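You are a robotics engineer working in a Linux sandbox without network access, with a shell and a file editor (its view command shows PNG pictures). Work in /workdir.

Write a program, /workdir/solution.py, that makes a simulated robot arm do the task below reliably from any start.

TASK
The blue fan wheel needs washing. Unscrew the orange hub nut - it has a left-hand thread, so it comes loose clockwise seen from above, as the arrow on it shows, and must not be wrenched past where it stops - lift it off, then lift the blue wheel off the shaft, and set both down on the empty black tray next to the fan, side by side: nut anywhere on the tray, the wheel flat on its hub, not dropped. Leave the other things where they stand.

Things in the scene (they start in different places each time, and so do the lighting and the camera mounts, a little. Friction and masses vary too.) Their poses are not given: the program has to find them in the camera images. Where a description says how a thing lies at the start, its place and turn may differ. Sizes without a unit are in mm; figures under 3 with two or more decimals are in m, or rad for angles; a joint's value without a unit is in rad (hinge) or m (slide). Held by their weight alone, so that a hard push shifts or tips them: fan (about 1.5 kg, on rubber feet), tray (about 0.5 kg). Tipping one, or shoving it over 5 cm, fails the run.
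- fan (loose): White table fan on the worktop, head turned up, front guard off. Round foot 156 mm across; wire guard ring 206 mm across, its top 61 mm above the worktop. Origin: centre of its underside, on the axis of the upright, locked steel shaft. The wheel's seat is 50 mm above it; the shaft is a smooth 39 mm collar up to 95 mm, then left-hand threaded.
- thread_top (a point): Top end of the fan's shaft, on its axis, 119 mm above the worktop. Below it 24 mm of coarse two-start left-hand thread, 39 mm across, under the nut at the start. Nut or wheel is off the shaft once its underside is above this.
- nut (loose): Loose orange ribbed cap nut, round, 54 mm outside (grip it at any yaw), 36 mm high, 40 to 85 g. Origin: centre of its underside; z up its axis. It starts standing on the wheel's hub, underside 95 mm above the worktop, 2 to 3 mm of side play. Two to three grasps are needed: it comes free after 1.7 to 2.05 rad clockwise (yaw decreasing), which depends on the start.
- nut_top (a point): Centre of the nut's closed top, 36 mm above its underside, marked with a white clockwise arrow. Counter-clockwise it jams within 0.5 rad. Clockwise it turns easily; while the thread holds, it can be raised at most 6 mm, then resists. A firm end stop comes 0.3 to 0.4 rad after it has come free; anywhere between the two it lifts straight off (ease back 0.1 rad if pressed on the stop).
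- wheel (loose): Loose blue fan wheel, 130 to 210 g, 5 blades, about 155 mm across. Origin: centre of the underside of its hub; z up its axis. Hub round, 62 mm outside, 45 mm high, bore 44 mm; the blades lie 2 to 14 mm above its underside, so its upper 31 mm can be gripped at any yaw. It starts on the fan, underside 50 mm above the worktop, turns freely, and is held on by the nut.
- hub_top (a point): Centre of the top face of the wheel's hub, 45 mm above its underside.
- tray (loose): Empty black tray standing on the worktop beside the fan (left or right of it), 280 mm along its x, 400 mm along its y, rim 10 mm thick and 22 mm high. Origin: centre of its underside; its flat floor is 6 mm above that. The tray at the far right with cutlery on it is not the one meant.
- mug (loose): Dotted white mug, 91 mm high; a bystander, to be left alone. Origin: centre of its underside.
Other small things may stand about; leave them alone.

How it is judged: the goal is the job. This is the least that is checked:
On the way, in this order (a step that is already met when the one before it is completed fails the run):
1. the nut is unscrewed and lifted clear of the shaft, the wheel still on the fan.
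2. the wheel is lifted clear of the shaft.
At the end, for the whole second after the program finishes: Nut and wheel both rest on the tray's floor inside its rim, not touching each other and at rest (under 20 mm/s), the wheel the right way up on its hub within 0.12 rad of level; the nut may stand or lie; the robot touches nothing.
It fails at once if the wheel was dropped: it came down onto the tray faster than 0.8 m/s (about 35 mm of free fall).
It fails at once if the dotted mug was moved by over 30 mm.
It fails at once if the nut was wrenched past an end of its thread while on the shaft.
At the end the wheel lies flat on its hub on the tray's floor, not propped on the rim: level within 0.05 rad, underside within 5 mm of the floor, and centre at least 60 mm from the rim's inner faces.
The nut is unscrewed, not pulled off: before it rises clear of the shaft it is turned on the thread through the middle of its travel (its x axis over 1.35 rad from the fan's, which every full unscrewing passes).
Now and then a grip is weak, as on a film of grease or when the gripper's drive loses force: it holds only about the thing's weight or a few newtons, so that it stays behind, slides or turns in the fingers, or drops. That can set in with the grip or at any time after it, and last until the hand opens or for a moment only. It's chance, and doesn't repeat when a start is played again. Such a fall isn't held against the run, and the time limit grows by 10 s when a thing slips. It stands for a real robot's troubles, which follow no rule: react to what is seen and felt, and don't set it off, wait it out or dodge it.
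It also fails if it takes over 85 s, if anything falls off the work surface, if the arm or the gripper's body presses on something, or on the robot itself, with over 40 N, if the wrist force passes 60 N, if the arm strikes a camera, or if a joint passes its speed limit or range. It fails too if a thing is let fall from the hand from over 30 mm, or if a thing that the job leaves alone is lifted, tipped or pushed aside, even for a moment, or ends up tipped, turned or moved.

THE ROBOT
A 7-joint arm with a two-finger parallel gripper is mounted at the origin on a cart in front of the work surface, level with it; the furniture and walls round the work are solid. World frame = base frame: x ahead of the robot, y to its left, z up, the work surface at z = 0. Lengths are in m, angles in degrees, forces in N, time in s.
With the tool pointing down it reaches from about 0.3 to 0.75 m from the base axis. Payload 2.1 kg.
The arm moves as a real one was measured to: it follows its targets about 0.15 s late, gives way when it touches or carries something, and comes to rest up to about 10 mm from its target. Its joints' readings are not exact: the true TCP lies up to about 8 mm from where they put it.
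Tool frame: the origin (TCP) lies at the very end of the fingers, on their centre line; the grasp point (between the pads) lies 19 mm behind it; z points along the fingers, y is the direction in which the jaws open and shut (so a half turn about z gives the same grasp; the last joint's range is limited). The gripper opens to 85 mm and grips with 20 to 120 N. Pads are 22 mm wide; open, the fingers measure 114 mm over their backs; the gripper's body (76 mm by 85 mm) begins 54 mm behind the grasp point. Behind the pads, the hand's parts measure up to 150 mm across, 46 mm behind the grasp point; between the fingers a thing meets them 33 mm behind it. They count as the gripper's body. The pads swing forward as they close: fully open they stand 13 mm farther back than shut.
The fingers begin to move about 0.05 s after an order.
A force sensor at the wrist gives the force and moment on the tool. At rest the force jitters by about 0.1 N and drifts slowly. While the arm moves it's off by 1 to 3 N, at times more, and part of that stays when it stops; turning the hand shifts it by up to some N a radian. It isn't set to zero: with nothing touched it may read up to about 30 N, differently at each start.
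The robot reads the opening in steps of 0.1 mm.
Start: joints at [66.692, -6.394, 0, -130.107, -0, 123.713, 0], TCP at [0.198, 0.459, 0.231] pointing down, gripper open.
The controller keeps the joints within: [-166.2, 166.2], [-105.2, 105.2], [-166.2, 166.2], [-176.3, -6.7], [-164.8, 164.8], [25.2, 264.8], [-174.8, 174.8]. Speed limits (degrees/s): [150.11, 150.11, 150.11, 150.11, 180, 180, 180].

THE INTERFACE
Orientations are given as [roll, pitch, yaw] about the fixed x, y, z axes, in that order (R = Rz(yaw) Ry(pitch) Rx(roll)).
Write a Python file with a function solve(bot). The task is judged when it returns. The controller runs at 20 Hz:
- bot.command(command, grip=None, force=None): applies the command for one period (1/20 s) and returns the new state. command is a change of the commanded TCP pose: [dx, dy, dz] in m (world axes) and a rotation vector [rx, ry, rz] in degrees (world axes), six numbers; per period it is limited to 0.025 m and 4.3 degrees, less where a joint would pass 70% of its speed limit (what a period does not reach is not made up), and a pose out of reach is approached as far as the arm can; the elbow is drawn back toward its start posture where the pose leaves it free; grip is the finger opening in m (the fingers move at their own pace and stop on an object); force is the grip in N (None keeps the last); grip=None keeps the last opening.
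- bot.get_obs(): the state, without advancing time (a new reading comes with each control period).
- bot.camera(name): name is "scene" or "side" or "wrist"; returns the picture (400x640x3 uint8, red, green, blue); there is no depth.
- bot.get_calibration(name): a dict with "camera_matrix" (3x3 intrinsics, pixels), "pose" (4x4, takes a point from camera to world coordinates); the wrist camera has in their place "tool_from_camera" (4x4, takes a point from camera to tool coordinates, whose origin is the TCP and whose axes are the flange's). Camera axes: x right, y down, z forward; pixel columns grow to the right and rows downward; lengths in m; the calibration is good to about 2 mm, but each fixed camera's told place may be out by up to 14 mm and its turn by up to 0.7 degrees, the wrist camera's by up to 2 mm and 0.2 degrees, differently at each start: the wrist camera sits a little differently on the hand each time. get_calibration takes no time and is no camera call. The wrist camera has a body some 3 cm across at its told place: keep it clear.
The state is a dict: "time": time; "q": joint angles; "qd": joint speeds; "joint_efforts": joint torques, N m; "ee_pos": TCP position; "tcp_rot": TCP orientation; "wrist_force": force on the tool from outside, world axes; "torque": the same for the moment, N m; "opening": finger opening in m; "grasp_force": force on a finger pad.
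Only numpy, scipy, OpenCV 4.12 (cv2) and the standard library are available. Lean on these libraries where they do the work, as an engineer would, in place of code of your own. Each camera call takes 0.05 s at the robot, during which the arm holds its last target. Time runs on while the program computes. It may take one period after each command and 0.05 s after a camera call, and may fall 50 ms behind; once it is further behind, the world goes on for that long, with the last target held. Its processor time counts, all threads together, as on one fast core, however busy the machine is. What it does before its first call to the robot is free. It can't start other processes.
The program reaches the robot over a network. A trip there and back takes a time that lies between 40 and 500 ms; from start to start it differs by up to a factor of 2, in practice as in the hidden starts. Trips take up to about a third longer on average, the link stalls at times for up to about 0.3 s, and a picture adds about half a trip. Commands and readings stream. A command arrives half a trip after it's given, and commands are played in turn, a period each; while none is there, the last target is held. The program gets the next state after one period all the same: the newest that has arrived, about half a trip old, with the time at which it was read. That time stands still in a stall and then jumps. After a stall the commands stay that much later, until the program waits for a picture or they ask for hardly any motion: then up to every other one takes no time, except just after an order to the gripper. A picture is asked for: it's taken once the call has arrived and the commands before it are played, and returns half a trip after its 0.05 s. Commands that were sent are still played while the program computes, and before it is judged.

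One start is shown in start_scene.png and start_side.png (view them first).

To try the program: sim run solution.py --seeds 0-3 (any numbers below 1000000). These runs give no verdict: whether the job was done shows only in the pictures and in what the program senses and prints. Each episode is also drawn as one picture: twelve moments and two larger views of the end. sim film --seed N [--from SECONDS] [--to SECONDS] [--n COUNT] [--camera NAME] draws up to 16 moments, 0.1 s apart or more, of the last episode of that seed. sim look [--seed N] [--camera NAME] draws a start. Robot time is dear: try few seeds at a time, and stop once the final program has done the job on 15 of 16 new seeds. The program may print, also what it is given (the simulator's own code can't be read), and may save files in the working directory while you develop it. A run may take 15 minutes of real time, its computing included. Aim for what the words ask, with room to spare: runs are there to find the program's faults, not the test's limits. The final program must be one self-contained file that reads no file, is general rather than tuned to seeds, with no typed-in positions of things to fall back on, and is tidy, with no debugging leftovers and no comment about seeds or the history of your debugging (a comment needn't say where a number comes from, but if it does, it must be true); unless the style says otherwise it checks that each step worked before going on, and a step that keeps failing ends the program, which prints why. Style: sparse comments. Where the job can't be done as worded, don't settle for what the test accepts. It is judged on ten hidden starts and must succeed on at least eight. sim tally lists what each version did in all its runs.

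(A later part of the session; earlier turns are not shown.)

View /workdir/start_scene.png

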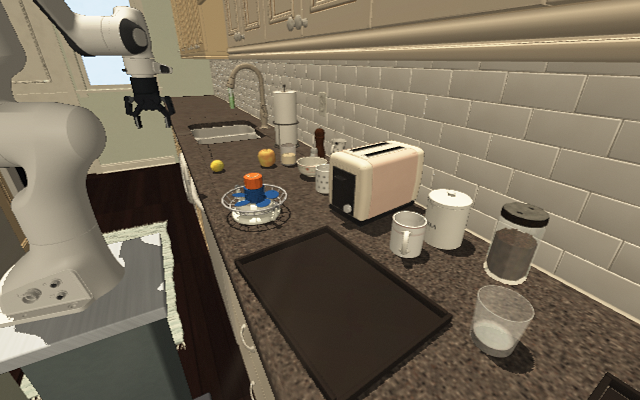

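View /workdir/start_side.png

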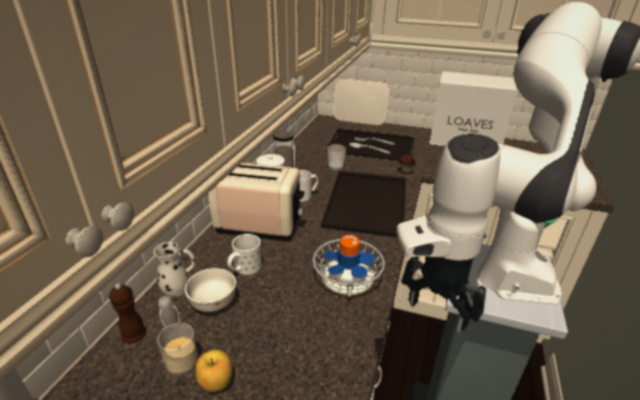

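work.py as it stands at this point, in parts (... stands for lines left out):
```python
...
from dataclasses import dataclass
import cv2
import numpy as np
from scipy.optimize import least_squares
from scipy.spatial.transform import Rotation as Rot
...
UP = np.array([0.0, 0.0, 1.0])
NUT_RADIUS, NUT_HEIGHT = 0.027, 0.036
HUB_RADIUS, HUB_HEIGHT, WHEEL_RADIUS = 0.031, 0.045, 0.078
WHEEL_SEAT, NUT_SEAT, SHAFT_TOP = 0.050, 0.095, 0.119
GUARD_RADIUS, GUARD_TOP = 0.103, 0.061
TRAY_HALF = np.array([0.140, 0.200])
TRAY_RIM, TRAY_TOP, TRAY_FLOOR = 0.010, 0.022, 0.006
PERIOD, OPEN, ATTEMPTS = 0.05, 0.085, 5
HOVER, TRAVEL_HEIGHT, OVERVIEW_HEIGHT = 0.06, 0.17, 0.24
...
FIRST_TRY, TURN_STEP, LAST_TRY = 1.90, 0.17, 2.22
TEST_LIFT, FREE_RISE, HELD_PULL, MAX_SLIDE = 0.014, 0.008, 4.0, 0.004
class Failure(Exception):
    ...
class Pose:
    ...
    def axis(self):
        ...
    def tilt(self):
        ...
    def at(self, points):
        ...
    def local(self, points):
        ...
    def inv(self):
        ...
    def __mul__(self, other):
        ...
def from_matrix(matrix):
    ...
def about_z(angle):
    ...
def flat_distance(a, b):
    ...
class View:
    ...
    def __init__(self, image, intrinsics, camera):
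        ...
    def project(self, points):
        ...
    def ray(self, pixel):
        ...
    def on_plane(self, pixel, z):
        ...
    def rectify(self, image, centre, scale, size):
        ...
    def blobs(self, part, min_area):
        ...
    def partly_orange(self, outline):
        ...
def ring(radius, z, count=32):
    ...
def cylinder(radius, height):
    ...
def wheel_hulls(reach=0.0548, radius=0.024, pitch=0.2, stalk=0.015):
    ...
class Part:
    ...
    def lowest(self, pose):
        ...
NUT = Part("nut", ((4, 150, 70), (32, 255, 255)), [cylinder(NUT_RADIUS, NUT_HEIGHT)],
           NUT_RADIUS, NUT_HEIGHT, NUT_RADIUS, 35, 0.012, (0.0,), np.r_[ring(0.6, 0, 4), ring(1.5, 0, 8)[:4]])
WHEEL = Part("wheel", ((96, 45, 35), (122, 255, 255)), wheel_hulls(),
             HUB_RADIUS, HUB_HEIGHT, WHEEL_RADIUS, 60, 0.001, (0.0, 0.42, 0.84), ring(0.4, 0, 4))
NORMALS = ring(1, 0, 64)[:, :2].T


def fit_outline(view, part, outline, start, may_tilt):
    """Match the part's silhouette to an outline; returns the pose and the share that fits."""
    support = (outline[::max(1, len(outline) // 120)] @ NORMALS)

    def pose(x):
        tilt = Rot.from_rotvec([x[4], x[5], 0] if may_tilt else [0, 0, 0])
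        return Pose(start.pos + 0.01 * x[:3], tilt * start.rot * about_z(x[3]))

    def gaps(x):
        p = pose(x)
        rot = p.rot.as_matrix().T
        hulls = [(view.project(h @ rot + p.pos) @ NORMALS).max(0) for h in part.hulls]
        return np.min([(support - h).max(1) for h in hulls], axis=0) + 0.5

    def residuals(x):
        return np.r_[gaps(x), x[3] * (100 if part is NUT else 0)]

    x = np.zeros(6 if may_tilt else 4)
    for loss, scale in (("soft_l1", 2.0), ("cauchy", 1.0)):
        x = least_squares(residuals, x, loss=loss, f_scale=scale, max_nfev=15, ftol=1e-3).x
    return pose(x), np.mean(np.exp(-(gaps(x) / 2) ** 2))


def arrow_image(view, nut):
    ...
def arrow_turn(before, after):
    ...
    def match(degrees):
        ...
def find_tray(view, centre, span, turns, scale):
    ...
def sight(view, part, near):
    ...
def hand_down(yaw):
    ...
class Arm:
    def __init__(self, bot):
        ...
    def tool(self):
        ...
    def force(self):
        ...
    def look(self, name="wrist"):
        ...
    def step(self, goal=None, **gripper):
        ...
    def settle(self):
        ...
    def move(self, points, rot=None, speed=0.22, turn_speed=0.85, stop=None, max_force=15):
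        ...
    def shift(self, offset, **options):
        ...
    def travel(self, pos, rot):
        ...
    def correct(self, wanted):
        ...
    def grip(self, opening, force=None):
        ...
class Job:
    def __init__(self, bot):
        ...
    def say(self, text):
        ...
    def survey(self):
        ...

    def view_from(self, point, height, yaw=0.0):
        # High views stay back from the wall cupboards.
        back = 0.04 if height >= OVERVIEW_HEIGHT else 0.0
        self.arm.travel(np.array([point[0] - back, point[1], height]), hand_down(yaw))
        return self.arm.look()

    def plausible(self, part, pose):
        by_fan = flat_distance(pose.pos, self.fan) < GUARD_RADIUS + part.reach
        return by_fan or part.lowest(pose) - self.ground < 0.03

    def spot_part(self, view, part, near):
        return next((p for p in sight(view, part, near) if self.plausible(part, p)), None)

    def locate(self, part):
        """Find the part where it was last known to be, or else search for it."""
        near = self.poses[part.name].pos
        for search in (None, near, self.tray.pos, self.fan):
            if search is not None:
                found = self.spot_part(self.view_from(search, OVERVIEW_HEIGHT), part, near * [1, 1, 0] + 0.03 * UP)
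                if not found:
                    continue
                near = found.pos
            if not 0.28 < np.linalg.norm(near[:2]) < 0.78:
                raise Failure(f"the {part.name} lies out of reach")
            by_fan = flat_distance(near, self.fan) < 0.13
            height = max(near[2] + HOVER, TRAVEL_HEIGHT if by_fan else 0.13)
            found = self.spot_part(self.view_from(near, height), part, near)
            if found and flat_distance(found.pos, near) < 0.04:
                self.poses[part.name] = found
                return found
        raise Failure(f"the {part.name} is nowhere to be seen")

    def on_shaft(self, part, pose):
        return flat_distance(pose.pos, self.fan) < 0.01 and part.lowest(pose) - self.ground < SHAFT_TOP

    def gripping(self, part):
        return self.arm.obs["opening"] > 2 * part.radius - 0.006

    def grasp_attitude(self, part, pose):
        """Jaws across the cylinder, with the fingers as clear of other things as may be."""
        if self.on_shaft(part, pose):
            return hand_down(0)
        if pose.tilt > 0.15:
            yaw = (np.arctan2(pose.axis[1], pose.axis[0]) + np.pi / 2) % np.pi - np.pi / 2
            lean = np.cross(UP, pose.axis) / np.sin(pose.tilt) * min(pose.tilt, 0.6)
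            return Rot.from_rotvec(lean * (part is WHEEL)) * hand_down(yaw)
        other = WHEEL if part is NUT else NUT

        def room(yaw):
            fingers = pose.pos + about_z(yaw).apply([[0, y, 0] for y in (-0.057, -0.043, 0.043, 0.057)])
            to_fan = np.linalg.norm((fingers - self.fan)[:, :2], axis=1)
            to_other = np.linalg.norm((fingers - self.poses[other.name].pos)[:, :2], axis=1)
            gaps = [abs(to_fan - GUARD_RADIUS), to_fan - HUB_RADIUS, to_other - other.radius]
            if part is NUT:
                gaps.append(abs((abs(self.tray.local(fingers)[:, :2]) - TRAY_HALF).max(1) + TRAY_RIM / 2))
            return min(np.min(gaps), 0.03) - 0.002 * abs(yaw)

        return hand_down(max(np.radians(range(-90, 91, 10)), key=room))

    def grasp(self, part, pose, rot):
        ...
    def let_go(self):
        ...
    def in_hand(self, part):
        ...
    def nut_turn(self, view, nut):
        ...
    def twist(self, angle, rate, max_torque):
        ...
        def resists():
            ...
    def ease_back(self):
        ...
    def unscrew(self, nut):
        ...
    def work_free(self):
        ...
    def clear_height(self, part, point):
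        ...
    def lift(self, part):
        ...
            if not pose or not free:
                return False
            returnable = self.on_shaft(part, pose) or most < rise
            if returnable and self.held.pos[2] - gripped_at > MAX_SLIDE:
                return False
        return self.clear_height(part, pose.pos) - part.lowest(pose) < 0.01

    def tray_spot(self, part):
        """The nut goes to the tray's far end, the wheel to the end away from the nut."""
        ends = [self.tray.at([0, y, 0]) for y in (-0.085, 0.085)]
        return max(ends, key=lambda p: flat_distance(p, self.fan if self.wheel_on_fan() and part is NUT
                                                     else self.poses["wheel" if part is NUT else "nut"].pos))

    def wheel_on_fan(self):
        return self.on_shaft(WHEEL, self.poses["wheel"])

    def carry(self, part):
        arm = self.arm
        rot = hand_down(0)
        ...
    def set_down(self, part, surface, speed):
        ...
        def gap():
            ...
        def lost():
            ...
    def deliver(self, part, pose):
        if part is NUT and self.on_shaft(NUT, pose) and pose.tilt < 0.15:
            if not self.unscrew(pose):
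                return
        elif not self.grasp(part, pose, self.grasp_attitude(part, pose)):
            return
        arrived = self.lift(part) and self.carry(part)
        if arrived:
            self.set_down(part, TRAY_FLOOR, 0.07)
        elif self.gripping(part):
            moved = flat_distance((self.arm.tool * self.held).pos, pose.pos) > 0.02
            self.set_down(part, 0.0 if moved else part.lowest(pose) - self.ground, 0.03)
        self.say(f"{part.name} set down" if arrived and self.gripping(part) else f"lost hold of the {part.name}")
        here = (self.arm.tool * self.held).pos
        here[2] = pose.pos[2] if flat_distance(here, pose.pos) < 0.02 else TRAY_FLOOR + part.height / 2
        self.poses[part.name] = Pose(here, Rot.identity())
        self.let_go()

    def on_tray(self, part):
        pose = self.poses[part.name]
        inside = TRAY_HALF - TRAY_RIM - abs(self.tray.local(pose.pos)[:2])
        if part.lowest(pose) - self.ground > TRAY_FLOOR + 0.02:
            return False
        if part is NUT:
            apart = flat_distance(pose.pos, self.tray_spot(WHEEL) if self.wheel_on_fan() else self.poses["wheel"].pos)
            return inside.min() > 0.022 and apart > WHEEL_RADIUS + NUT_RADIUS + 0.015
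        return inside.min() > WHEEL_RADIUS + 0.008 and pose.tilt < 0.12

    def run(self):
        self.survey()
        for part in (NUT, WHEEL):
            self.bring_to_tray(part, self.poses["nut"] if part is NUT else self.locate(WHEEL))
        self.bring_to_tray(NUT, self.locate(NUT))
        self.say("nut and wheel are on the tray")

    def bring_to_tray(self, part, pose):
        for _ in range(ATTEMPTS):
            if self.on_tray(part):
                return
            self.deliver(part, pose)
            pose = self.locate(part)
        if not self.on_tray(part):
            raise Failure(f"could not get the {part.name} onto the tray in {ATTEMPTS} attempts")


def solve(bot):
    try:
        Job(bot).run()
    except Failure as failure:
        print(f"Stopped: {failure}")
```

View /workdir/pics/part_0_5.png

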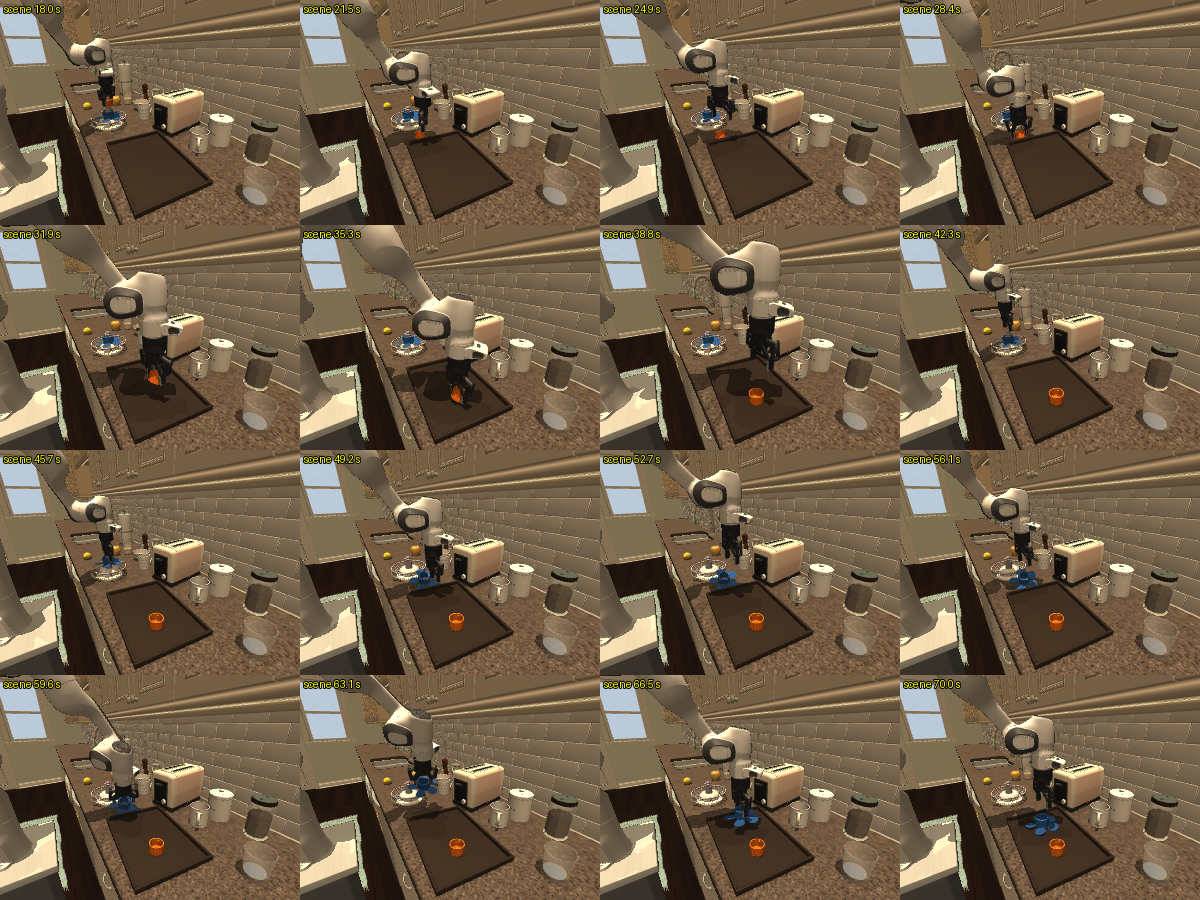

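```bash
cd /workdir; python3 - <<'E'
exec(open('ed.py').read())
between("        near = self.poses[part.name].pos\n","    def on_shaft",'''        near = self.poses[part.name].pos
        lookouts = [near, self.tray.pos, self.fan]
        for _ in range(ATTEMPTS):
            if not 0.28 < np.linalg.norm(near[:2]) < 0.78:
                raise Failure(f"the {part.name} lies out of reach")
            by_fan = flat_distance(near, self.fan) < GUARD_RADIUS + 0.03
            height = max(near[2] + HOVER, TRAVEL_HEIGHT if by_fan else 0.13)
            found = self.spot_part(self.view_from(near, height), part, near)
            if found and flat_distance(found.pos, near) < 0.04:
                self.poses[part.name] = found
                return found
            while not found and lookouts:
                found = self.spot_part(self.view_from(lookouts.pop(0), OVERVIEW_HEIGHT), part, near)
            if not found:
                break
            near = found.pos
        raise Failure(f"the {part.name} is nowhere to be seen")

''')
between("    def plausible","    def locate",'''    def spot_part(self, view, part, near):
        """The nearest fit that rests on something: away from the fan nothing lies high up."""
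        for pose in sight(view, part, near):
            by_fan = flat_distance(pose.pos, self.fan) < GUARD_RADIUS + part.reach
            if by_fan or part.lowest(pose) - self.ground < 0.03:
                return pose
        return None

''')
between("    def tray_spot","    def wheel_on_fan",'''    def tray_spot(self, part):
        """The end of the tray that is farther from the other part."""
        ends = [self.tray.at([0, y, 0]) for y in (-0.085, 0.085)]
        return max(ends, key=lambda p: flat_distance(p, self.poses[other_than(part).name].pos))

''')
between("    def wheel_on_fan","    def carry","")
rep('''            apart = flat_distance(pose.pos, self.tray_spot(WHEEL) if self.wheel_on_fan() else self.poses["wheel"].pos)
''','''            wheel = self.poses["wheel"]
            apart = flat_distance(pose.pos, self.tray_spot(WHEEL) if self.on_shaft(WHEEL, wheel) else wheel.pos)
''')
rep("        other = WHEEL if part is NUT else NUT\n","        other = other_than(part)\n")
rep('''.T


def fit_outline''','''.T


def other_than(part):
    return WHEEL if part is NUT else NUT


def fit_outline''')
between("    def run(self)","def solve",'''    def bring_to_tray(self, part, pose):
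        for _ in range(ATTEMPTS):
            if self.on_tray(part):
                return
            self.deliver(part, pose)
            pose = self.locate(part)
        if not self.on_tray(part):
            raise Failure(f"could not get the {part.name} onto the tray in {ATTEMPTS} attempts")

    def run(self):
        self.survey()
        self.bring_to_tray(NUT, self.poses["nut"])
        self.bring_to_tray(WHEEL, self.locate(WHEEL))
        self.bring_to_tray(NUT, self.locate(NUT))
        nut, wheel = (self.tray.local(p.pos)[:2].round(3) for p in self.poses.values())
        self.say(f"done: on the tray, nut at {nut} and wheel at {wheel} from its centre")


''')
rep('self.say(f"{part.name} set down" if arrived and self.gripping(part) else f"lost hold of the {part.name}")','''placed = arrived and self.gripping(part)
        self.say(f"{part.name} set down" if placed else f"the {part.name} slipped or snagged")''')
rep("(outline[::max(1, len(outline) // 120)] @ NORMALS)","outline[::max(1, len(outline) // 120)] @ NORMALS")
save()
E
grep -v 'DBG(' work.py > solution.py; cat solution.py; awk 'length>115' solution.py
```

```text
"""Unscrew the fan's hub nut, lift the wheel off, and set both down on the tray."""
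from dataclasses import dataclass

import cv2
import numpy as np
from scipy.optimize import least_squares
from scipy.spatial.transform import Rotation as Rot

cv2.setNumThreads(1)

UP = np.array([0.0, 0.0, 1.0])
NUT_RADIUS, NUT_HEIGHT = 0.027, 0.036
HUB_RADIUS, HUB_HEIGHT, WHEEL_RADIUS = 0.031, 0.045, 0.078
WHEEL_SEAT, NUT_SEAT, SHAFT_TOP = 0.050, 0.095, 0.119
GUARD_RADIUS, GUARD_TOP = 0.103, 0.061
TRAY_HALF = np.array([0.140, 0.200])
TRAY_RIM, TRAY_TOP, TRAY_FLOOR = 0.010, 0.022, 0.006

PERIOD, OPEN, ATTEMPTS = 0.05, 0.085, 5
HOVER, TRAVEL_HEIGHT, OVERVIEW_HEIGHT = 0.06, 0.17, 0.24
# The nut frees at 1.7 to 2.05 rad and stops 0.3 rad or more later: none of these turns reaches the stop.
FIRST_TRY, TURN_STEP, LAST_TRY = 1.90, 0.17, 2.22
TEST_LIFT, FREE_RISE, HELD_PULL, MAX_SLIDE = 0.014, 0.008, 4.0, 0.004


class Failure(Exception):
    pass


# ---------------------------------------------------------------- vision

@dataclass
class Pose:
    pos: np.ndarray
    rot: Rot

    @property
    def axis(self):
        return self.rot.apply(UP)

    @property
    def tilt(self):
        return np.arccos(np.clip(self.axis[2], -1, 1))

    def at(self, points):
        return self.rot.apply(points) + self.pos

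    def local(self, points):
        return self.rot.inv().apply(points - self.pos)

    def inv(self):
        return Pose(self.local(np.zeros(3)), self.rot.inv())

    def __mul__(self, other):
        return Pose(self.at(other.pos), self.rot * other.rot)


def from_matrix(matrix):
    return Pose(matrix[:3, 3].copy(), Rot.from_matrix(matrix[:3, :3]))


def about_z(angle):
    return Rot.from_rotvec(angle * UP)


def flat_distance(a, b):
    return np.linalg.norm(a[:2] - b[:2])


class View:
    """A picture with the pose it was taken from."""

    def __init__(self, image, intrinsics, camera):
        self.image, self.intrinsics, self.camera = image, intrinsics, camera
        self.hsv = cv2.cvtColor(cv2.GaussianBlur(image, (3, 3), 0.6), cv2.COLOR_RGB2HSV)
        inverse = camera.inv()
        self.matrix = intrinsics @ np.c_[inverse.rot.as_matrix(), inverse.pos]

    def project(self, points):
        p = points @ self.matrix[:, :3].T + self.matrix[:, 3]
        return p[..., :2] / p[..., 2:]

    def ray(self, pixel):
        return self.camera.rot.apply(np.linalg.solve(self.intrinsics, [*pixel, 1.0]))

    def on_plane(self, pixel, z):
        ray = self.ray(pixel)
        return self.camera.pos + ray * (z - self.camera.pos[2]) / ray[2]

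    def rectify(self, image, centre, scale, size):
        """The level plane through centre; columns run along x and rows along y."""
        x, y = centre[:2] - scale * (np.array(size) - 1) / 2
        plane = np.array([[scale, 0, x], [0, scale, y], [0, 0, centre[2]], [0, 0, 1]])
        return cv2.warpPerspective(image, self.matrix @ plane, size,
                                   flags=cv2.INTER_LINEAR | cv2.WARP_INVERSE_MAP,
                                   borderMode=cv2.BORDER_REPLICATE)

    def blobs(self, part, min_area):
        contours, _ = cv2.findContours(cv2.inRange(self.hsv, *part.colour),
                                       cv2.RETR_EXTERNAL, cv2.CHAIN_APPROX_NONE)
        outlines = [c[:, 0] for c in contours if cv2.contourArea(c) > min_area]
        return [o for o in outlines if part is WHEEL or self.partly_orange(o)]

    def partly_orange(self, outline):
        """Overexposed, the nut turns yellow, but unlike a lemon not all over."""
        inside = cv2.fillPoly(np.zeros(self.hsv.shape[:2], np.uint8), [outline], 1) > 0
        return np.percentile(self.hsv[inside, 0], 8) <= 23


def ring(radius, z, count=32):
    a = np.linspace(0, 2 * np.pi, count, endpoint=False)
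    return np.c_[radius * np.cos(a), radius * np.sin(a), np.full(count, z)]


def cylinder(radius, height):
    return np.r_[ring(radius, -height / 2), ring(radius, height / 2)]


def wheel_hulls(reach=0.0548, radius=0.024, pitch=0.2, stalk=0.015):
    level = [0, 0, 0.008 - HUB_HEIGHT / 2]
    pitched = Rot.from_rotvec([pitch, 0, 0])
    blade = pitched.apply(ring(radius, 0) + [reach, 0, 0]) + level
    neck = pitched.apply([[x, y, 0] for x in (0.025, reach) for y in (-stalk, stalk)]) + level
    turns = [about_z(k * 2 * np.pi / 5) for k in range(5)]
    return [cylinder(HUB_RADIUS, HUB_HEIGHT)] + [t.apply(h) for t in turns for h in (blade, neck)]


@dataclass
class Part:
    """Its pose is that of the middle of the cylinder that is gripped."""
    name: str
    colour: tuple
    hulls: list
    radius: float
    height: float
    reach: float
    grip_force: float
    grip_depth: float
    spins: tuple
    tilts: np.ndarray

    def lowest(self, pose):
        return pose.at(np.vstack(self.hulls))[:, 2].min()


NUT = Part("nut", ((4, 150, 70), (32, 255, 255)), [cylinder(NUT_RADIUS, NUT_HEIGHT)],
           NUT_RADIUS, NUT_HEIGHT, NUT_RADIUS, 35, 0.012, (0.0,), np.r_[ring(0.6, 0, 4), ring(1.5, 0, 8)[:4]])
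WHEEL = Part("wheel", ((96, 45, 35), (122, 255, 255)), wheel_hulls(),
             HUB_RADIUS, HUB_HEIGHT, WHEEL_RADIUS, 60, 0.001, (0.0, 0.42, 0.84), ring(0.4, 0, 4))
NORMALS = ring(1, 0, 64)[:, :2].T


def other_than(part):
    return WHEEL if part is NUT else NUT


def fit_outline(view, part, outline, start, may_tilt):
    """Match the part's silhouette to an outline; returns the pose and the share that fits."""
    support = outline[::max(1, len(outline) // 120)] @ NORMALS

    def pose(x):
        tilt = Rot.from_rotvec([x[4], x[5], 0] if may_tilt else [0, 0, 0])
        return Pose(start.pos + 0.01 * x[:3], tilt * start.rot * about_z(x[3]))

    def gaps(x):
        p = pose(x)
        rot = p.rot.as_matrix().T
        hulls = [(view.project(h @ rot + p.pos) @ NORMALS).max(0) for h in part.hulls]
        return np.min([(support - h).max(1) for h in hulls], axis=0) + 0.5

    def residuals(x):
        return np.r_[gaps(x), x[3] * (100 if part is NUT else 0)]

    x = np.zeros(6 if may_tilt else 4)
    for loss, scale in (("soft_l1", 2.0), ("cauchy", 1.0)):
        x = least_squares(residuals, x, loss=loss, f_scale=scale, max_nfev=15, ftol=1e-3).x
    return pose(x), np.mean(np.exp(-(gaps(x) / 2) ** 2))


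def arrow_image(view, nut):
    """The arrow on the nut's top as seen from straight above."""
    top = view.rectify(view.hsv[..., 1], nut.at(UP * NUT_HEIGHT / 2), 0.0005, (101, 101))
    disc = cv2.circle(np.zeros_like(top), (50, 50), 45, 1, -1)
    pale = np.clip(0.8 * np.median(top[disc > 0]) - top, 0, None) * disc
    return cv2.GaussianBlur(pale.astype(np.float32), (0, 0), 1.5)


def arrow_turn(before, after):
    """Clockwise turn between two arrow images, and how well they match."""
    padded = cv2.copyMakeBorder(after, 6, 6, 6, 6, cv2.BORDER_CONSTANT)

    def match(degrees):
        turned = cv2.warpAffine(before, cv2.getRotationMatrix2D((50, 50), degrees, 1), (101, 101))
        return cv2.matchTemplate(padded, turned, cv2.TM_CCORR_NORMED).max()

    rough = max(range(-60, 210, 6), key=match)
    best = max(np.arange(rough - 5, rough + 5, 0.5), key=match)
    return np.radians(best), match(best)


def find_tray(view, centre, span, turns, scale):
    """The tray-sized rectangle that is darker than the worktop along all four sides."""
    half = np.round(TRAY_HALF / scale).astype(int)
    band = round(0.016 / scale)
    reach = np.round(np.array(span) / scale).astype(int)
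    size = tuple(int(n) for n in 2 * (half + reach + 4 * band + round(0.05 / scale)) + 1)
    middle = (np.array(size) - 1) // 2
    level = np.array([centre[0], centre[1], TRAY_TOP / 2])
    grey = np.log(cv2.cvtColor(view.image, cv2.COLOR_RGB2GRAY) + np.float32(8))
    plan = view.rectify(grey, level, scale, size)
    best = (-np.inf, None)
    for turn in turns:
        spin = cv2.getRotationMatrix2D(middle.astype(float), np.degrees(turn), 1)
        top = cv2.warpAffine(plan, spin, size, borderMode=cv2.BORDER_REPLICATE)
        sides = []
        for k in (0, 1):
            across = np.eye(2, dtype=int)[k]
            strip = cv2.blur(top, tuple(int(n) for n in np.where(across, band | 1, 2 * half + 1)))
            for sign in (-1, 1):
                outer, inner = (
                    strip[y - reach[1]:y + reach[1] + 1, x - reach[0]:x + reach[0] + 1]
                    for x, y in (middle + sign * across * (half + d * (band // 2 + 1)) for d in (1, -1)))
                sides.append(outer - inner)
        score = np.mean(np.tanh(np.array(sides) / 0.6), axis=0) + np.min(sides, axis=0)
        _, peak, _, where = cv2.minMaxLoc(score)
        if peak > best[0]:
            shift = about_z(turn).apply([*((where - reach) * scale), 0])
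            best = (peak, Pose(level * [1, 1, 0] + shift, about_z(turn)))
    return best


def sight(view, part, near):
    """Yield the poses at which the part fits the picture, upright or tilted, nearest first."""
    blobs = view.blobs(part, 250)
    blobs.sort(key=lambda b: flat_distance(view.on_plane(b.mean(0), near[2]), near))
    if part is WHEEL and blobs:
        blobs = [np.vstack(blobs)]
    for outline in blobs[:3]:
        centre = view.on_plane(outline.mean(0), near[2])
        pose, share = max((fit_outline(view, part, outline, Pose(centre, about_z(s)), False)
                           for s in part.spins), key=lambda f: f[1])
        if share < 0.8:
            starts = [Pose(pose.pos, Rot.from_rotvec(t) * pose.rot) for t in part.tilts]
            tilted, better = max((fit_outline(view, part, outline, s, True) for s in starts),
                                 key=lambda f: f[1])
            if better > share + 0.08:
                pose, share = tilted, better
        if share > 0.5 and -0.015 < part.lowest(pose) < SHAFT_TOP + 0.015:
            yield pose


# ---------------------------------------------------------------- arm

def hand_down(yaw):
    return Rot.from_euler("xyz", [np.pi, 0, yaw])


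class Arm:
    def __init__(self, bot):
        self.bot = bot
        self.obs = bot.get_obs()
        self.goal = self.sent = self.tool
        self.rising = 0.0
        self.trip = 0.5

    @property
    def tool(self):
        return Pose(np.array(self.obs["ee_pos"]), Rot.from_euler("xyz", self.obs["tcp_rot"], degrees=True))

    @property
    def force(self):
        return np.array(self.obs["wrist_force"])

    def look(self, name="wrist"):
        asked = self.obs["time"]
        image = self.bot.camera(name)
        self.obs = self.bot.get_obs()
        if name != "wrist":
            self.trip = min(self.trip, self.obs["time"] - asked)
        calibration = self.bot.get_calibration(name)
        camera = (self.tool * from_matrix(np.array(calibration["tool_from_camera"])) if name == "wrist"
                  else from_matrix(np.array(calibration["pose"])))
        return View(image, np.array(calibration["camera_matrix"]), camera)

    def step(self, goal=None, **gripper):
        goal = goal or self.goal
        # Joint friction makes the hand lag and lean on vertical moves; aim off to cancel it.
        self.rising = np.clip(self.rising + (goal.pos[2] - self.goal.pos[2]) / 0.003, -1, 1)
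        outward = goal.pos * [1, 1, 0] / np.linalg.norm(goal.pos[:2])
        aim = Pose(goal.pos + self.rising * (0.002 * UP - 0.004 * outward),
                   Rot.from_rotvec(self.rising * 0.02 * np.cross(UP, outward)) * goal.rot)
        shift = aim.pos - self.sent.pos
        turn = (aim.rot * self.sent.rot.inv()).as_rotvec(degrees=True)
        shift /= max(1, np.linalg.norm(shift) / 0.024)
        turn /= max(1, np.linalg.norm(turn) / 4.2)
        self.goal = goal
        self.sent = Pose(self.sent.pos + shift, Rot.from_rotvec(turn, degrees=True) * self.sent.rot)
        self.obs = self.bot.command([*shift, *turn], **gripper)

    def settle(self):
        start = self.obs["time"]
        since, last = start, self.tool
        while self.obs["time"] < start + self.trip + 1.2:
            self.step()
            now, tool = self.obs["time"], self.tool
            if np.linalg.norm(tool.pos - last.pos) > 0.0004 or (tool.rot * last.rot.inv()).magnitude() > 0.004:
                since, last = now, tool
            if now > start + self.trip + 0.15 and now > since + 0.12:
                return

    def move(self, points, rot=None, speed=0.22, turn_speed=0.85, stop=None, max_force=15):
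        """Follow the points and settle; False if stop() or an unexpected force ended it."""
        start, rest = self.goal, self.force
        path = np.vstack([start.pos, points])
        along = np.r_[0, np.cumsum(np.linalg.norm(np.diff(path, axis=0), axis=1) + 1e-9)]
        turn = ((start.rot if rot is None else rot) * start.rot.inv()).as_rotvec()
        duration = max(along[-1] / speed, np.linalg.norm(turn) / turn_speed, 1.5 * np.sqrt(along[-1]), 0.1)
        for t in np.linspace(0, 1, int(np.ceil(duration / PERIOD)) + 1)[1:]:
            s = t * t * (3 - 2 * t)
            pos = np.array([np.interp(s * along[-1], along, column) for column in path.T])
            self.step(Pose(pos, Rot.from_rotvec(s * turn) * start.rot))
            if np.linalg.norm(self.force - rest) > max_force:
                self.move(self.tool.pos, max_force=np.inf)
                return False
            if stop and stop():
                self.settle()
                return False
        self.settle()
        return True

    def shift(self, offset, **options):
        return self.move(self.goal.pos + offset, **options)

    def travel(self, pos, rot):
        """Move the empty hand, passing above the fan and the things beside it."""
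        here, points = self.goal.pos, [pos]
        if flat_distance(here, pos) > 0.05:
            points = [[*p[:2], max(p[2], TRAVEL_HEIGHT)] for p in (here, pos)] + points
        if not self.move(points, rot, speed=0.3, max_force=20):
            raise Failure("the hand met an obstacle")

    def correct(self, wanted):
        error = wanted - self.tool.pos
        if 0.003 < np.linalg.norm(error) < 0.015:
            self.goal = Pose(self.goal.pos + 0.7 * error, self.goal.rot)
            self.settle()

    def grip(self, opening, force=None):
        start = since = self.obs["time"]
        last = self.obs["opening"]
        self.step(grip=opening, force=force)
        while self.obs["time"] < start + self.trip + 2:
            self.step()
            now = self.obs["time"]
            if abs(self.obs["opening"] - last) > 0.0004:
                since, last = now, self.obs["opening"]
            there = abs(last - opening) < 0.002 or (opening < last and self.obs["grasp_force"] > 1)
            if there and now > since + 0.12:
                return


# ---------------------------------------------------------------- job

class Job:
    def __init__(self, bot):
        self.arm = Arm(bot)
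        self.fan = self.tray = self.arrow = self.held = self.unloaded = None
        self.ground = 0.0
        self.turn_goal = FIRST_TRY
        self.poses = {}

    def say(self, text):
< truncated lines 373-376 >
...= self.arm
        views = [arm.look("scene"), arm.look("side")]
        blue = [(cv2.contourArea(b), v.on_plane(b.mean(0), GUARD_TOP)) for v in views for b in v.blobs(WHEEL, 60)]
        blue = [b for b in blue if 0.3 < np.linalg.norm(b[1][:2]) < 0.75]
        if not blue:
            raise Failure("no blue wheel in sight")
        self.fan = max(blue, key=lambda b: b[0])[1]
        guesses = [find_tray(v, self.fan, (0.1, 0.62), np.radians(range(-20, 21, 4)), 0.006) for v in views]
        for _, guess in sorted(guesses, key=lambda g: -g[0]):
            view = self.view_from(guess.pos, OVERVIEW_HEIGHT)
            score, self.tray = find_tray(view, guess.pos, (0.08, 0.1), np.radians(range(-24, 25, 2)), 0.003)
            if score > 0.4 and flat_distance(self.tray.pos, self.fan) > GUARD_RADIUS + TRAY_HALF[0]:
                break
        else:
            raise Failure("no empty tray in sight")

        near = np.array([*self.fan[:2], NUT_SEAT + NUT_HEIGHT / 2])
        for _ in range(3):
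            view = self.view_from(near, near[2] + HOVER, LAST_TRY / 2)
            nut = next(sight(view, NUT, near), None)
            if nut and abs(nut.pos[2] - near[2]) < 0.012:
                break
        else:
            raise Failure("no nut in sight on the fan")
        self.fan, self.ground = nut.pos, nut.pos[2] - near[2]
        self.arrow = arrow_image(view, nut)
        self.poses = {"nut": nut, "wheel": Pose(nut.pos - UP * (NUT_HEIGHT + HUB_HEIGHT) / 2, Rot.identity())}
        self.say(f"fan at {self.fan[:2].round(3)}, tray at {self.tray.pos[:2].round(3)}")

    def view_from(self, point, height, yaw=0.0):
        # High views stay back from the wall cupboards.
        back = 0.04 if height >= OVERVIEW_HEIGHT else 0.0
        self.arm.travel(np.array([point[0] - back, point[1], height]), hand_down(yaw))
        return self.arm.look()

    def spot_part(self, view, part, near):
        """The nearest fit that rests on something: away from the fan nothing lies high up."""
        for pose in sight(view, part, near):
            by_fan = flat_distance(pose.pos, self.fan) < GUARD_RADIUS + part.reach
            if by_fan or part.lowest(pose) - self.ground < 0.03:
                return pose
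        return None

    def locate(self, part):
        """Find the part where it was last known to be, or else search for it."""
        near = self.poses[part.name].pos
        lookouts = [near, self.tray.pos, self.fan]
        for _ in range(ATTEMPTS):
            if not 0.28 < np.linalg.norm(near[:2]) < 0.78:
                raise Failure(f"the {part.name} lies out of reach")
            by_fan = flat_distance(near, self.fan) < GUARD_RADIUS + 0.03
            height = max(near[2] + HOVER, TRAVEL_HEIGHT if by_fan else 0.13)
            found = self.spot_part(self.view_from(near, height), part, near)
            if found and flat_distance(found.pos, near) < 0.04:
                self.poses[part.name] = found
                return found
            while not found and lookouts:
                found = self.spot_part(self.view_from(lookouts.pop(0), OVERVIEW_HEIGHT), part, near)
            if not found:
                break
            near = found.pos
        raise Failure(f"the {part.name} is nowhere to be seen")

    def on_shaft(self, part, pose):
        return flat_distance(pose.pos, self.fan) < 0.01 and part.lowest(pose) - self.ground < SHAFT_TOP

    def gripping(self, part):
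        return self.arm.obs["opening"] > 2 * part.radius - 0.006

    def grasp_attitude(self, part, pose):
        """Jaws across the cylinder, with the fingers as clear of other things as may be."""
        if self.on_shaft(part, pose):
            return hand_down(0)
        if pose.tilt > 0.15:
            yaw = (np.arctan2(pose.axis[1], pose.axis[0]) + np.pi / 2) % np.pi - np.pi / 2
            lean = np.cross(UP, pose.axis) / np.sin(pose.tilt) * min(pose.tilt, 0.6)
            return Rot.from_rotvec(lean * (part is WHEEL)) * hand_down(yaw)
        other = other_than(part)

        def room(yaw):
            fingers = pose.pos + about_z(yaw).apply([[0, y, 0] for y in (-0.057, -0.043, 0.043, 0.057)])
            to_fan = np.linalg.norm((fingers - self.fan)[:, :2], axis=1)
            to_other = np.linalg.norm((fingers - self.poses[other.name].pos)[:, :2], axis=1)
            gaps = [abs(to_fan - GUARD_RADIUS), to_fan - HUB_RADIUS, to_other - other.radius]
            if part is NUT:
                gaps.append(abs((abs(self.tray.local(fingers)[:, :2]) - TRAY_HALF).max(1) + TRAY_RIM / 2))
            return min(np.min(gaps), 0.03) - 0.002 * abs(yaw)

        return hand_down(max(np.radians(range(-90, 91, 10)), key=room))

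    def grasp(self, part, pose, rot):
        arm = self.arm
        approach = rot.apply(UP)
        tcp = pose.pos + part.grip_depth * approach
        tcp[2] = max(tcp[2], self.ground + 0.008)
        arm.travel(tcp - (HOVER + part.grip_depth) * approach, rot)
        if arm.move(tcp, speed=0.09, max_force=8):
            arm.correct(tcp)
            self.unloaded = arm.force[2]
            # Should the fingers slide off, they stop short of the shaft.
            arm.grip(2 * part.radius - 0.012, part.grip_force)
            if abs(arm.obs["opening"] - 2 * part.radius) < 0.006 and arm.obs["grasp_force"] > 0.3 * part.grip_force:
                self.held = arm.tool.inv() * pose
                return True
        self.say(f"no firm hold of the {part.name}")
        self.let_go()
        return False

    def let_go(self):
        self.arm.grip(OPEN)
        self.arm.shift(-0.07 * self.arm.goal.rot.apply(UP), max_force=25)

    def in_hand(self, part):
        """Look at the gripped part: the view and its pose, or None if it is gone."""
        view = self.arm.look()
        expected = self.arm.tool * self.held
        blobs = [b for b in view.blobs(part, 250)
                 if part is WHEEL or np.linalg.norm(b.mean(0) - view.project(expected.pos)) < 90]
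        if not blobs or not self.gripping(part):
            return view, None
        outline = np.vstack(blobs)
        pose, share = fit_outline(view, part, outline, expected, False)
        if share < 0.55:
            starts = [Pose(expected.pos - 0.008 * UP, expected.rot * about_z(s)) for s in part.spins]
            pose, share = max([(pose, share)] + [fit_outline(view, part, outline, s, True) for s in starts],
                              key=lambda f: f[1])
        if share < 0.3:
            return view, None
        self.held = self.arm.tool.inv() * pose
        return view, pose

    def nut_turn(self, view, nut):
        turn, match = arrow_turn(self.arrow, arrow_image(view, nut))
        if match < 0.7:
            raise Failure("cannot read the arrow on the nut")
        return turn

    def twist(self, angle, rate, max_torque):
        """Turn the hand clockwise; if the nut resists, ease back and return False."""
        arm = self.arm

        def resists():
            return arm.obs["torque"][2] > max_torque

        done = angle < 0.03 or arm.shift(0, rot=about_z(-angle) * arm.goal.rot, turn_speed=rate, stop=resists)
        if done and not resists():
            return True
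        self.say("the nut resists turning: easing back")
        self.ease_back()
        return False

    def ease_back(self):
        lag = (self.arm.tool.rot * self.arm.goal.rot.inv()).as_rotvec()[2]
        self.arm.shift(0, rot=about_z(lag + 0.13) * self.arm.goal.rot)

    def unscrew(self, nut):
        """Grasp the nut and work it out of its thread; if that fails, let go of it."""
        turned = self.nut_turn(self.arm.look(), nut)
        if not self.grasp(NUT, nut, hand_down(LAST_TRY / 2 - turned)):
            return False
        if self.work_free():
            return True
        self.say("the nut slipped or is stuck: grasping again")
        self.let_go()
        return False

    def work_free(self):
        arm = self.arm
        view, nut = self.in_hand(NUT)
        if not nut:
            return False
        turned, seated, gripped_at, low = self.nut_turn(view, nut), nut.pos[2], self.held.pos[2], arm.goal.pos
        rough = self.turn_goal - 0.25
        if turned < rough - 0.05:
            self.twist(rough - turned, 0.8, arm.obs["torque"][2] + 0.3)
            view, nut = self.in_hand(NUT)
            if not nut or (turned := self.nut_turn(view, nut)) < rough - 0.3:
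                return False
        max_torque = arm.obs["torque"][2] + 0.13
        for _ in range(4):
            at_stop = not self.twist(self.turn_goal - turned, 0.3, max_torque)
            arm.move(low + TEST_LIFT * UP, speed=0.016, stop=lambda: self.unloaded - arm.force[2] > HELD_PULL + 1)
            pull = self.unloaded - arm.force[2]
            view, nut = self.in_hand(NUT)
            firm = nut and self.held.pos[2] - gripped_at < MAX_SLIDE
            if firm:
                turned, rise = self.nut_turn(view, nut), nut.pos[2] - seated
                self.say(f"nut turned {turned:.2f} rad, rises {rise * 1e3:.0f} mm at {pull:.1f} N")
                if rise > FREE_RISE and pull < 2 * HELD_PULL:
                    self.turn_goal = turned
                    return True
            arm.move(low, speed=0.03)
            # Only a thread that was felt to hold shows that there is room to turn on.
            if not firm or pull < HELD_PULL - 1:
                return False
            if at_stop:
                self.turn_goal = turned
                return False
            if turned > LAST_TRY - 0.07:
                self.ease_back()
                turned = self.turn_goal = turned - 0.1
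            else:
                self.turn_goal = np.clip(turned + TURN_STEP, FIRST_TRY, LAST_TRY)
        return False

    def clear_height(self, part, point):
        """How high the part's underside must be carried at this place."""
        beyond = flat_distance(point, self.fan) - part.reach
        return self.ground + np.interp(beyond, [0.04, 0.11, 0.2], [SHAFT_TOP + 0.018, 0.1, 0.07])

    def lift(self, part):
        """Raise the part to its carrying height; False if it slides while it can still be put back."""
        arm = self.arm
        pose, gripped_at = arm.tool * self.held, self.held.pos[2]
        for most in (0.025 if part is WHEEL else 0.1, 0.1, 0.1):
            rise = self.clear_height(part, pose.pos) - part.lowest(pose)
            if rise < 0.006:
                return True
            free = arm.shift(min(rise, most) * UP, speed=0.06, max_force=10, stop=lambda: not self.gripping(part))
            _, pose = self.in_hand(part)
            if not pose or not free:
                return False
            returnable = self.on_shaft(part, pose) or most < rise
            if returnable and self.held.pos[2] - gripped_at > MAX_SLIDE:
                return False
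        return self.clear_height(part, pose.pos) - part.lowest(pose) < 0.01

    def tray_spot(self, part):
        """The end of the tray that is farther from the other part."""
        ends = [self.tray.at([0, y, 0]) for y in (-0.085, 0.085)]
        return max(ends, key=lambda p: flat_distance(p, self.poses[other_than(part).name].pos))

    def carry(self, part):
        arm = self.arm
        rot = hand_down(0)
        if part is WHEEL:
            pose = Pose(np.zeros(3), rot) * self.held
            if pose.tilt > 0.08:
                rot = Rot.align_vectors([UP], [pose.axis])[0] * rot
        hanging = Pose(np.zeros(3), rot) * self.held
        start = (arm.goal * self.held).pos
        points = np.linspace(start, self.tray_spot(part), 20)[1:] - hanging.pos
        points[:, 2] = [self.clear_height(part, p + hanging.pos) - part.lowest(hanging) for p in points]
        return arm.move(points, rot, stop=lambda: not self.gripping(part), max_force=12)

    def set_down(self, part, surface, speed):
        """Lower the part until it is felt to rest on something."""
        arm = self.arm

        def gap():
            return part.lowest(arm.tool * self.held) - self.ground - surface

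        def lost():
            return not self.gripping(part)

        self.in_hand(part)
        rest = arm.force[2]
        if gap() > 0.02 and not lost():
            arm.shift((0.012 - gap()) * UP, speed=speed, max_force=8, stop=lost)
        for _ in range(6):
            if lost() or arm.force[2] - rest > 2.5 or gap() < -0.012:
                break
            arm.shift(-np.clip(gap() - 0.001, 0.003, 0.02) * UP, speed=0.016,
                      stop=lambda: arm.force[2] - rest > 4)

    def deliver(self, part, pose):
        if part is NUT and self.on_shaft(NUT, pose) and pose.tilt < 0.15:
            if not self.unscrew(pose):
                return
        elif not self.grasp(part, pose, self.grasp_attitude(part, pose)):
            return
        arrived = self.lift(part) and self.carry(part)
        if arrived:
            self.set_down(part, TRAY_FLOOR, 0.07)
        elif self.gripping(part):
            moved = flat_distance((self.arm.tool * self.held).pos, pose.pos) > 0.02
            self.set_down(part, 0.0 if moved else part.lowest(pose) - self.ground, 0.03)
        placed = arrived and self.gripping(part)
        self.say(f"{part.name} set down" if placed else f"the {part.name} slipped or snagged")
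        here = (self.arm.tool * self.held).pos
        here[2] = pose.pos[2] if flat_distance(here, pose.pos) < 0.02 else TRAY_FLOOR + part.height / 2
        self.poses[part.name] = Pose(here, Rot.identity())
        self.let_go()

    def on_tray(self, part):
        pose = self.poses[part.name]
        inside = TRAY_HALF - TRAY_RIM - abs(self.tray.local(pose.pos)[:2])
        if part.lowest(pose) - self.ground > TRAY_FLOOR + 0.02:
            return False
        if part is NUT:
            wheel = self.poses["wheel"]
            apart = flat_distance(pose.pos, self.tray_spot(WHEEL) if self.on_shaft(WHEEL, wheel) else wheel.pos)
            return inside.min() > 0.022 and apart > WHEEL_RADIUS + NUT_RADIUS + 0.015
        return inside.min() > WHEEL_RADIUS + 0.008 and pose.tilt < 0.12

    def bring_to_tray(self, part, pose):
        for _ in range(ATTEMPTS):
            if self.on_tray(part):
                return
            self.deliver(part, pose)
            pose = self.locate(part)
        if not self.on_tray(part):
            raise Failure(f"could not get the {part.name} onto the tray in {ATTEMPTS} attempts")

    def run(self):
        self.survey()
        self.bring_to_tray(NUT, self.poses["nut"])
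        self.bring_to_tray(WHEEL, self.locate(WHEEL))
        self.bring_to_tray(NUT, self.locate(NUT))
        nut, wheel = (self.tray.local(p.pos)[:2].round(3) for p in self.poses.values())
        self.say(f"done: on the tray, nut at {nut} and wheel at {wheel} from its centre")


def solve(bot):
    try:
        Job(bot).run()
    except Failure as failure:
        print(f"Stopped: {failure}")
            if abs(arm.obs["opening"] - 2 * part.radius) < 0.006 and arm.obs["grasp_force"] > 0.3 * part.grip_force:
```

```bash
cd /workdir; python3 - <<'E'
exec(open('ed.py').read())
rep("WHEEL_SEAT, NUT_SEAT, SHAFT_TOP = 0.050, 0.095, 0.119","NUT_SEAT, SHAFT_TOP = 0.095, 0.119")
rep("# The nut frees at 1.7 to 2.05 rad and stops 0.3 rad or more later: none of these turns reaches the stop.","# The stop lies beyond 2.0 rad, and at least 0.3 rad beyond any angle at which the thread still holds.")
between('NUT = Part(','NORMALS =','''NUT = Part("nut", colour=((4, 150, 70), (32, 255, 255)), hulls=[cylinder(NUT_RADIUS, NUT_HEIGHT)],
           radius=NUT_RADIUS, height=NUT_HEIGHT, reach=NUT_RADIUS, grip_force=35, grip_depth=0.012,
           spins=(0.0,), tilts=np.r_[ring(0.6, 0, 4), ring(1.5, 0, 8)[:4]])
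WHEEL = Part("wheel", colour=((96, 45, 35), (122, 255, 255)), hulls=wheel_hulls(),
             radius=HUB_RADIUS, height=HUB_HEIGHT, reach=WHEEL_RADIUS, grip_force=60, grip_depth=0.001,
             spins=(0.0, 0.42, 0.84), tilts=ring(0.4, 0, 4))
''')
rep('"""Its pose is that of the middle of the cylinder that is gripped."""','"""Its pose is that of the middle of the gripped cylinder; spins and tilts start the fits."""')
rep('''            if abs(arm.obs["opening"] - 2 * part.radius) < 0.006 and arm.obs["grasp_force"] > 0.3 * part.grip_force:''','''            right_width = abs(arm.obs["opening"] - 2 * part.radius) < 0.006
            if right_width and arm.obs["grasp_force"] > 0.3 * part.grip_force:''')
rep("arm.move(low, speed=0.03)","arm.move(low, speed=0.025, stop=lambda: arm.force[2] - self.unloaded > 7)")
rep("arm.force[2] - rest > 2.5 or","arm.force[2] - rest > (2.5 if gap() < 0.007 else 4) or")
rep('''    def work_free(self):
''','''    def work_free(self):
        """Turn and test-lift by turns, reading the nut's true turn and rise from the picture."""
''')
save()
E
grep -v 'DBG(' work.py > solution.py; sim run solution.py --seeds 100-107
```

```text
seed 100: ran (48.33 s, 0.25 s of it while the program computed)
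  peaks (forces smoothed over 0.04 s; joint_speed as a share of its limit): {'wrist_N': 10.37, 'joint_speed': 0.63}
  printed:
      5.6 s  fan at [ 0.467 -0.25 ], tray at [0.478 0.207]
     14.4 s  nut turned 1.91 rad, rises 5 mm at 7.8 N
     17.7 s  nut turned 2.09 rad, rises 14 mm at 1.2 N
     25.1 s  nut set down
     42.4 s  wheel set down
     47.0 s  done: on the tray, nut at [-0.003  0.081] and wheel at [-0.003 -0.088] from its centre
seed 101: ran (92.48 s, 0.12 s of it while the program computed)
  peaks (forces smoothed over 0.04 s; joint_speed as a share of its limit): {'wrist_N': 8.38, 'joint_speed': 0.38}
  printed:
      6.5 s  fan at [0.458 0.325], tray at [ 0.482 -0.19 ]
     12.3 s  the nut resists turning: easing back
     13.2 s  the nut slipped or is stuck: grasping again
     19.7 s  the nut resists turning: easing back
     22.1 s  the nut resists turning: easing back
     24.1 s  nut turned 1.67 rad, rises 5 mm at 6.1 N
     25.0 s  the nut slipped or is stuck: grasping again
     32.5 s  nut turned 1.68 rad, rises 5 mm at 6.7 N
     34.7 s  the nut resists turning: easing back
     36.6 s  nut turned 1.78 rad, rises 5 mm at 6.4 N
     37.6 s  the nut slipped or is stuck: grasping again
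     45.3 s  nut turned 1.78 rad, rises 5 mm at 6.4 N
     47.3 s  the nut resists turning: easing back
     49.3 s  nut turned 1.85 rad, rises 5 mm at 6.1 N
     50.2 s  the nut slipped or is stuck: grasping again
     58.1 s  nut turned 1.85 rad, rises 5 mm at 6.3 N
     61.5 s  nut turned 2.02 rad, rises 12 mm at 0.6 N
     69.2 s  nut set down
     86.8 s  wheel set down
     91.2 s  done: on the tray, nut at [-0.004 -0.084] and wheel at [-0.003  0.084] from its centre
seed 102: ran (56.88 s, 0.12 s of it while the program computed)
  peaks (forces smoothed over 0.04 s; joint_speed as a share of its limit): {'wrist_N': 11.34, 'joint_speed': 0.62}
  printed:
      4.8 s  fan at [ 0.428 -0.212], tray at [0.457 0.239]
     13.5 s  nut turned 1.90 rad, rises 4 mm at 0.9 N
     14.2 s  the nut slipped or is stuck: grasping again
     22.1 s  nut turned 1.90 rad, rises 4 mm at 6.1 N
     25.6 s  nut turned 2.08 rad, rises 12 mm at 1.0 N
     33.0 s  nut set down
     50.9 s  wheel set down
     55.5 s  done: on the tray, nut at [-0.002  0.08 ] and wheel at [-0.002 -0.089] from its centre
seed 103: ran (45.54 s, 0.23 s of it while the program computed)
  peaks (forces smoothed over 0.04 s; joint_speed as a share of its limit): {'wrist_N': 12.42, 'joint_speed': 0.39}
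  printed:
      6.3 s  fan at [0.481 0.232], tray at [ 0.458 -0.231]
     15.1 s  nut turned 1.91 rad, rises 12 mm at 0.6 N
     22.1 s  nut set down
     39.7 s  wheel set down
     44.2 s  done: on the tray, nut at [-0.006 -0.084] and wheel at [-0.003  0.084] from its centre
seed 104: ran (47.43 s, 0.31 s of it while the program computed)
  peaks (forces smoothed over 0.04 s; joint_speed as a share of its limit): {'wrist_N': 9.14, 'joint_speed': 0.61}
  printed:
      4.9 s  fan at [ 0.475 -0.199], tray at [0.462 0.266]
     13.2 s  nut turned 1.90 rad, rises 6 mm at 6.1 N
     16.7 s  nut turned 2.07 rad, rises 13 mm at 0.8 N
     24.3 s  nut set down
     41.7 s  wheel set down
     46.1 s  done: on the tray, nut at [-0.002  0.08 ] and wheel at [-0.001 -0.088] from its centre
seed 105: ran (48.3 s, 0.12 s of it while the program computed)
  peaks (forces smoothed over 0.04 s; joint_speed as a share of its limit): {'wrist_N': 10.61, 'joint_speed': 0.66}
  printed:
      5.4 s  fan at [ 0.481 -0.159], tray at [0.475 0.239]
     14.0 s  nut turned 1.90 rad, rises 6 mm at 6.7 N
     17.5 s  nut turned 2.06 rad, rises 13 mm at 1.0 N
     25.3 s  nut set down
     42.4 s  wheel set down
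     47.0 s  done: on the tray, nut at [-0.002  0.08 ] and wheel at [-0.002 -0.088] from its centre
seed 106: ran (46.35 s, 0.25 s of it while the program computed)
  peaks (forces smoothed over 0.04 s; joint_speed as a share of its limit): {'wrist_N': 9.3, 'joint_speed': 0.37}
  printed:
      6.3 s  fan at [0.477 0.295], tray at [ 0.481 -0.186]
     15.2 s  nut turned 1.89 rad, rises 12 mm at 0.7 N
     22.8 s  nut set down
     40.5 s  wheel set down
     44.9 s  done: on the tray, nut at [-0.006 -0.085] and wheel at [-0.003  0.083] from its centre
seed 107: ran (49.93 s, 0.1 s of it while the program computed)
  peaks (forces smoothed over 0.04 s; joint_speed as a share of its limit): {'wrist_N': 10.19, 'joint_speed': 0.64}
  printed:
      5.2 s  fan at [ 0.484 -0.147], tray at [0.479 0.281]
     14.6 s  nut turned 1.88 rad, rises 7 mm at 5.9 N
     18.1 s  nut turned 2.06 rad, rises 14 mm at 1.2 N
     26.0 s  nut set down
     44.0 s  wheel set down
     48.6 s  done: on the tray, nut at [-0.003  0.08 ] and wheel at [-0.002 -0.089] from its centre
seed 100 drawn, picture: /workdir/pics/film_21_100.png
seed 101 drawn, picture: /workdir/pics/film_21_101.png
seed 102 drawn, picture: /workdir/pics/film_21_102.png
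seed 103 drawn, picture: /workdir/pics/film_21_103.png
seed 104 drawn, picture: /workdir/pics/film_21_104.png
seed 105 drawn, picture: /workdir/pics/film_21_105.png
seed 106 drawn, picture: /workdir/pics/film_21_106.png
seed 107 drawn, picture: /workdir/pics/film_21_107.png
8 run
```

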